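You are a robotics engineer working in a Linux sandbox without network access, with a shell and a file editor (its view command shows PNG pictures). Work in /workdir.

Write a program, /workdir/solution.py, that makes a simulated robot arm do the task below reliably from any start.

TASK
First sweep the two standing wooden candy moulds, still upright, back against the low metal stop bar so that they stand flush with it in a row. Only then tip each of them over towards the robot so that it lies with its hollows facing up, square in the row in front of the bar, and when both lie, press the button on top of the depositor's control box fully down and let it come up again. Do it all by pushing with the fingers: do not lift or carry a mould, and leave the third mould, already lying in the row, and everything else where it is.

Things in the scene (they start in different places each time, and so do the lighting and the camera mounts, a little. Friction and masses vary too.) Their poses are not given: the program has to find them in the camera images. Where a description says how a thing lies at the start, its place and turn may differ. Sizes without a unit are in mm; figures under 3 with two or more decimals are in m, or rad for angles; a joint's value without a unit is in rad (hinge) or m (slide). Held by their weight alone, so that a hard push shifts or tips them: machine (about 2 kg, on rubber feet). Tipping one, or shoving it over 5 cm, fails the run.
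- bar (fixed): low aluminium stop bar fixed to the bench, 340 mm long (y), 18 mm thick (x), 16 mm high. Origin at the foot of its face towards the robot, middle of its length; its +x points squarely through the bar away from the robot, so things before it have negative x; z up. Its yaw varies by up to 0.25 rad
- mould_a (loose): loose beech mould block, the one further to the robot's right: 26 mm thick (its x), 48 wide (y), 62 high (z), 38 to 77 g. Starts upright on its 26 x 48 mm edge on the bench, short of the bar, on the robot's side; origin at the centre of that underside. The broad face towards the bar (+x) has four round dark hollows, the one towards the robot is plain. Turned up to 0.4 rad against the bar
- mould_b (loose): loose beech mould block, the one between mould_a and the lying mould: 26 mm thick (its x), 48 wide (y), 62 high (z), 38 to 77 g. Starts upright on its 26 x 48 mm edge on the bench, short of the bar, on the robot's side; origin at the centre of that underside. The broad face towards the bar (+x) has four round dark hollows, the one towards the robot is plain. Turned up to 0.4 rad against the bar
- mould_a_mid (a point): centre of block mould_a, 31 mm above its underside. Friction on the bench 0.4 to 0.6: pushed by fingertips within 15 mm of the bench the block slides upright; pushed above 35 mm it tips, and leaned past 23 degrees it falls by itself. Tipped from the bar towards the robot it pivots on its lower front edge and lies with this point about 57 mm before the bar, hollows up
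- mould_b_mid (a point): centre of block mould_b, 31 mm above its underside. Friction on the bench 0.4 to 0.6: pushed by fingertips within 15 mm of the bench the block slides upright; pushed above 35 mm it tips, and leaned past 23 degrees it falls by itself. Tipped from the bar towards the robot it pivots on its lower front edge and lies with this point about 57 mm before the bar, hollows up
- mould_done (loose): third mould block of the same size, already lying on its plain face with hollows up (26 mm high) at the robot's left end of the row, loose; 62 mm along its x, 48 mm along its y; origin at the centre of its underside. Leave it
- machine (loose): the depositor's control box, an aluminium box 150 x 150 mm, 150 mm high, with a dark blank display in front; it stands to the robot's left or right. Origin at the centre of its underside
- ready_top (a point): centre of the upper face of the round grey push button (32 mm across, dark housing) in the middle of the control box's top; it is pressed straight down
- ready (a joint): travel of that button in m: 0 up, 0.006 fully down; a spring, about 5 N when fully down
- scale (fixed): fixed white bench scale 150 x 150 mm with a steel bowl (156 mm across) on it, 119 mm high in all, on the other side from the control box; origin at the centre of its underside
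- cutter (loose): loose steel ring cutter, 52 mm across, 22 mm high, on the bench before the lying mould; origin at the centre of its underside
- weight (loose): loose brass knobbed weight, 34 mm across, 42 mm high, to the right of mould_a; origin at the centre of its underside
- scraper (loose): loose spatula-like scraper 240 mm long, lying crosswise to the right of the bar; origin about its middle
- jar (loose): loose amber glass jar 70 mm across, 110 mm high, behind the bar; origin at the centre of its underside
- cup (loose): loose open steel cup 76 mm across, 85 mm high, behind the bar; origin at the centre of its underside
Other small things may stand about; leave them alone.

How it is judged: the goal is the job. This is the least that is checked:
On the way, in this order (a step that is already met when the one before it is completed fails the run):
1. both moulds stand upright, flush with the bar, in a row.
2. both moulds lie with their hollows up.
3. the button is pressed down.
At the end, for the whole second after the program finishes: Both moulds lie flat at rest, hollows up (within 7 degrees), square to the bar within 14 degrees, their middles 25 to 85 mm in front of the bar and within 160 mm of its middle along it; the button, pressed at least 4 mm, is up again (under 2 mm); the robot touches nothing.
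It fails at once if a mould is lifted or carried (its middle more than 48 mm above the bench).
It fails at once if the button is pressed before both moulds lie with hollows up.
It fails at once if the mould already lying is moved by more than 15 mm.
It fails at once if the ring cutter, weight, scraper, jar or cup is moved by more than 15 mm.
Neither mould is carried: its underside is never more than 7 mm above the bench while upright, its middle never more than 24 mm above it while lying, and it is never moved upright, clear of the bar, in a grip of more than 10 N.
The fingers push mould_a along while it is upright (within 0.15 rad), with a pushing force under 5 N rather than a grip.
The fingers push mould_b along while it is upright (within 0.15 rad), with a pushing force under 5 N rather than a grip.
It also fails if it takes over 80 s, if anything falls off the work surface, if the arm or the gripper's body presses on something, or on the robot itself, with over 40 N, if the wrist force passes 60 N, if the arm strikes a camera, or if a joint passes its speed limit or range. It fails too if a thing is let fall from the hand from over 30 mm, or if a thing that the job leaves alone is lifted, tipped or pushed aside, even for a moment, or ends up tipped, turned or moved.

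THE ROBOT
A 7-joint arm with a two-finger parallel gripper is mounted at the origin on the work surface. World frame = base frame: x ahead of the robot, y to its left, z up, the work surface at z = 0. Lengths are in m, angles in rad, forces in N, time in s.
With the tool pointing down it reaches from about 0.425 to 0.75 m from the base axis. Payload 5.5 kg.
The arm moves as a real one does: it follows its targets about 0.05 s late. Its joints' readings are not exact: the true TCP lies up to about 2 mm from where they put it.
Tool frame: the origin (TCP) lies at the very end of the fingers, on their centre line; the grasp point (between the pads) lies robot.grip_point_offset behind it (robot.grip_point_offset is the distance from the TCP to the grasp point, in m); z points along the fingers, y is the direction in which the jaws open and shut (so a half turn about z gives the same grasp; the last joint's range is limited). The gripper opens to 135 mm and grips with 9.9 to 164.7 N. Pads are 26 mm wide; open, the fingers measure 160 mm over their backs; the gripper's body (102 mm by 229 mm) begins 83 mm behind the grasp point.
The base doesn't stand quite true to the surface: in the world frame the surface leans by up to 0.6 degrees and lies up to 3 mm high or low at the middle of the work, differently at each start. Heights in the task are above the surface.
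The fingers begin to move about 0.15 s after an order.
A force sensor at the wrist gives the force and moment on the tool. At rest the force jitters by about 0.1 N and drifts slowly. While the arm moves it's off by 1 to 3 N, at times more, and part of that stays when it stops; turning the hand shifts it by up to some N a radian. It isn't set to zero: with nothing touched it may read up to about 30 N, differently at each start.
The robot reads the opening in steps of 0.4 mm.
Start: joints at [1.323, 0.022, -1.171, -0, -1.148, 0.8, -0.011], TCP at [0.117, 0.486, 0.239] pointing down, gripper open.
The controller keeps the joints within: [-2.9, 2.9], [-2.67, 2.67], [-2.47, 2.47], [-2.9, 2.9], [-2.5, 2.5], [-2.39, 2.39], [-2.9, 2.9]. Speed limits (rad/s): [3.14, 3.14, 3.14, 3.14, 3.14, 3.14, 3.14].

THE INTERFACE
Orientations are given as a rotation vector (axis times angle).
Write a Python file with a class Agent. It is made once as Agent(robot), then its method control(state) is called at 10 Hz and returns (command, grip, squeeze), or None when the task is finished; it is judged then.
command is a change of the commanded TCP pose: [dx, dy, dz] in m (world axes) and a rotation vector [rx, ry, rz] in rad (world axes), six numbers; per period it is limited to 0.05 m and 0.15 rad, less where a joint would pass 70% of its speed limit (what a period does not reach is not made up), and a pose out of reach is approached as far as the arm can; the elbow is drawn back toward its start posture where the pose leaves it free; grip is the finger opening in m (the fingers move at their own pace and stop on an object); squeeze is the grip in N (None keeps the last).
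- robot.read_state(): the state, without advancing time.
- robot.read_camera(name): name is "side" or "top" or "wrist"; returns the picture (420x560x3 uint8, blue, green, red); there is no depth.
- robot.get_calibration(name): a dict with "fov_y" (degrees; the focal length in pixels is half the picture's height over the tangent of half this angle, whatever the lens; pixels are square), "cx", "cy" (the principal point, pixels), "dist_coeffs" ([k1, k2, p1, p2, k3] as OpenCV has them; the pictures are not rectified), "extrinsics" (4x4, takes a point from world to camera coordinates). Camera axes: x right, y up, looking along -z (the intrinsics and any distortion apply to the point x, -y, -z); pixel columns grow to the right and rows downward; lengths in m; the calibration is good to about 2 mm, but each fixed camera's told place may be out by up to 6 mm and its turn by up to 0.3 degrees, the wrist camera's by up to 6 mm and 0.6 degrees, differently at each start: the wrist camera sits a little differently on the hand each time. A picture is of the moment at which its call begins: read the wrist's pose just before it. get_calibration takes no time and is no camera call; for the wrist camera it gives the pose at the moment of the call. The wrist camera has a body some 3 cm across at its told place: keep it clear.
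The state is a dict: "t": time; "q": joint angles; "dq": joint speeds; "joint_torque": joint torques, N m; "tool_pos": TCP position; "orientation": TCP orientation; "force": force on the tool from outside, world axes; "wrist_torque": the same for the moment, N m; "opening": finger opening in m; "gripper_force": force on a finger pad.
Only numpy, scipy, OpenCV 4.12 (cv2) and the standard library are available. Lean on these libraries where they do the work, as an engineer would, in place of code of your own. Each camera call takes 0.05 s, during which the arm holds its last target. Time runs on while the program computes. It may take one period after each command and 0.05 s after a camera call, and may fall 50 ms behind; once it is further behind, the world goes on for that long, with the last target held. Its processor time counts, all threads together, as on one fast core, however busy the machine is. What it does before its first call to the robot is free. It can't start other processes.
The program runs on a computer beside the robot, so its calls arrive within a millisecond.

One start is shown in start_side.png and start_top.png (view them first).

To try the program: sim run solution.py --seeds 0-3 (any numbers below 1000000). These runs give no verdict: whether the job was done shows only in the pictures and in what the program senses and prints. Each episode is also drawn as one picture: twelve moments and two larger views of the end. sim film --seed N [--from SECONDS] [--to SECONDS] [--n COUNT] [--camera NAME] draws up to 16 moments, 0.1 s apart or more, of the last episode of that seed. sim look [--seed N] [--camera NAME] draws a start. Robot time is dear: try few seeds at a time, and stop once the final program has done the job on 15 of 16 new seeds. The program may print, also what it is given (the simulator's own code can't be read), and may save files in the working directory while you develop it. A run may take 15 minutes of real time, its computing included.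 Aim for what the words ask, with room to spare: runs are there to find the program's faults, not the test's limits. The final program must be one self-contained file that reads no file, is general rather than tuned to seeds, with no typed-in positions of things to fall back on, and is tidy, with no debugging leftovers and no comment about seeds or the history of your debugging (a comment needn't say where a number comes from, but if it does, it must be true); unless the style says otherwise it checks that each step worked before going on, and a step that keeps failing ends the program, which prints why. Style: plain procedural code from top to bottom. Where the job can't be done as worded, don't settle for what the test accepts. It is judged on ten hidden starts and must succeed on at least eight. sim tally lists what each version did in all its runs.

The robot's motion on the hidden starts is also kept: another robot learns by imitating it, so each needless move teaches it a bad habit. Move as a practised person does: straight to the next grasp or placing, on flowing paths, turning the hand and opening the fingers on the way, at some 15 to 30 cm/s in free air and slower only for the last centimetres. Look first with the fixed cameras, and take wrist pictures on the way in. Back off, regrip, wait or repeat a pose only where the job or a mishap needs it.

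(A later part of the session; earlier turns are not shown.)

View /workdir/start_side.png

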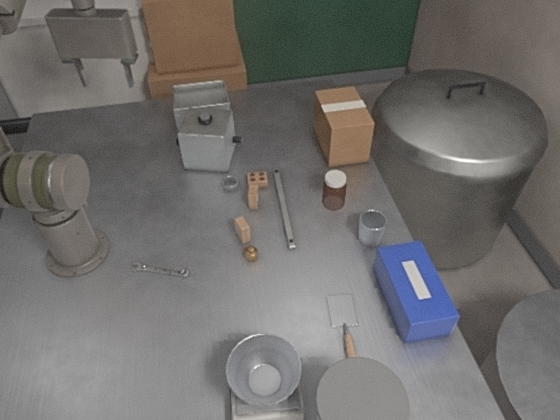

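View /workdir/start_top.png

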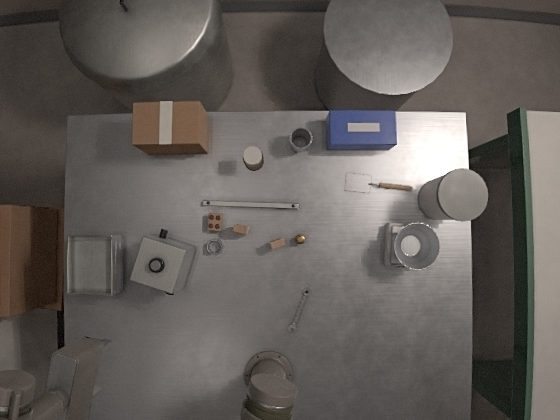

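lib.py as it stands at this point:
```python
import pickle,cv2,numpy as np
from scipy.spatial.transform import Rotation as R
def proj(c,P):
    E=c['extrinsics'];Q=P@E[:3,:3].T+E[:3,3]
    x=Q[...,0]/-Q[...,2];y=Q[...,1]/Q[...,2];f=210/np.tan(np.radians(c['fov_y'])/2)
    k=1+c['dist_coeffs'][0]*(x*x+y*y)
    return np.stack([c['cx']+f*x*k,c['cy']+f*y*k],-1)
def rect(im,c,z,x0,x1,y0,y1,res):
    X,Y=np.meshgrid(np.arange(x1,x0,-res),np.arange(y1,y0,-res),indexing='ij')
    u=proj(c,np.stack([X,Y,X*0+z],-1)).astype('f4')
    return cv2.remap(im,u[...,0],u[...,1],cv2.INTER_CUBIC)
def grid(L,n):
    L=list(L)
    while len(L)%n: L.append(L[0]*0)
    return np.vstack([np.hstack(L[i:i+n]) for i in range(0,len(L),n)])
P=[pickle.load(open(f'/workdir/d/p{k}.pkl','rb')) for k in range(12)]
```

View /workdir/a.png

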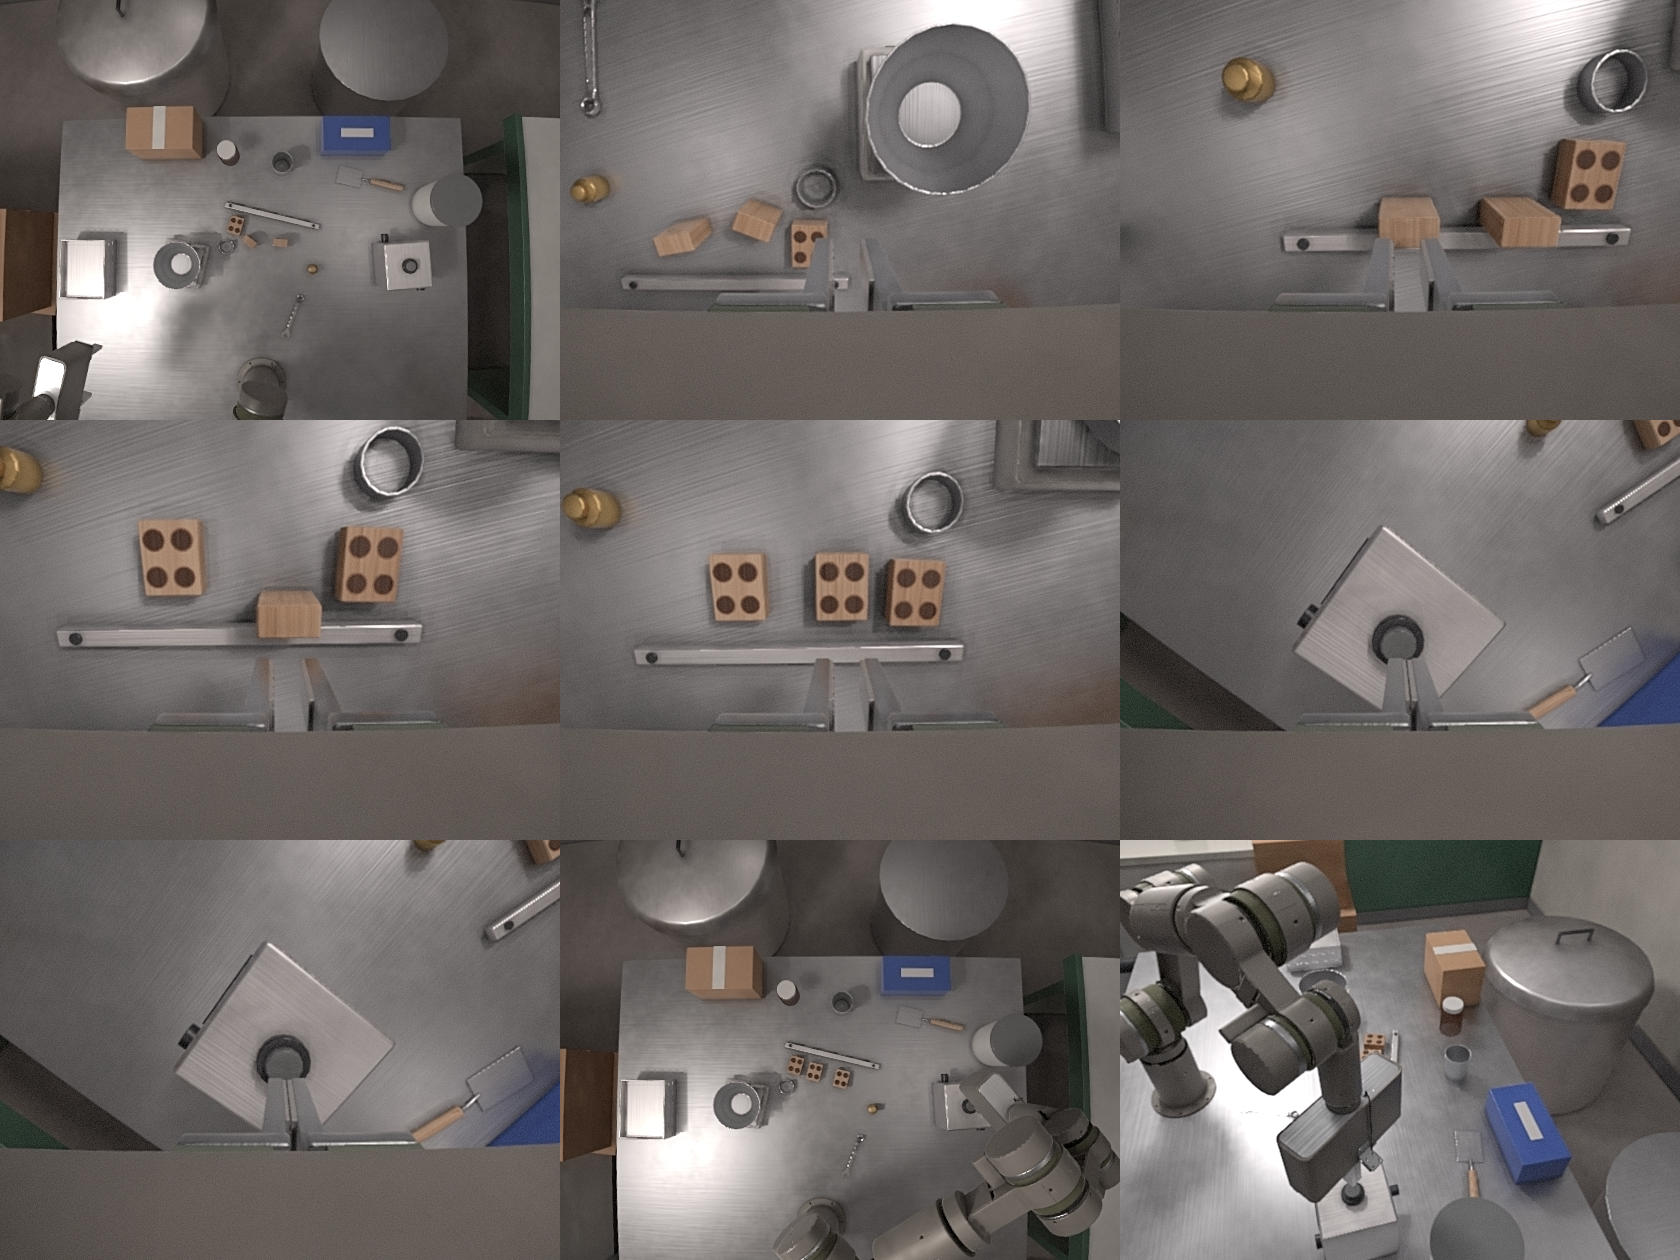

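```bash
cd /workdir; mkdir -p L; (for s in $(seq 200 299); do f=$(sim look --seed $s --camera top | awk '{print $2}'); mv $f L/t$s.png; done); ls L | wc -l
cat > t2.py <<'E'
from lib import *
log,pics=pickle.load(open('d/r0.pkl','rb'))
L=[]
for im,c,st in [(*P[1]['side'],P[1]['state']),(*P[1]['top'],P[1]['state']),pics[-1][1:],pics[-2][1:]]:
    Rt=R.from_rotvec(st['orientation']).as_matrix()
    big=cv2.resize(np.uint8(255*(im/255)**.7),None,fx=5,fy=5,interpolation=cv2.INTER_CUBIC)
    for z,col in((-.0945,(0,255,0)),(-.2,(0,0,255))):
        q=np.array([[-.051,-.1145,z],[.051,-.1145,z],[.051,.1145,z],[-.051,.1145,z]])@Rt.T+st['tool_pos']
        cv2.polylines(big,[np.int32(proj(c,q)*5+2)],True,col)
    u=np.int32(proj(c,Rt@[0,0,-.1]+st['tool_pos'])*5)
    big=cv2.copyMakeBorder(big,400,400,400,400,0)
    L.append(big[u[1]+50:u[1]+750,u[0]:u[0]+800])
cv2.imwrite('a.png',grid(L,2))
E
python3 t2.py
```

View /workdir/a.png

```text
100
```

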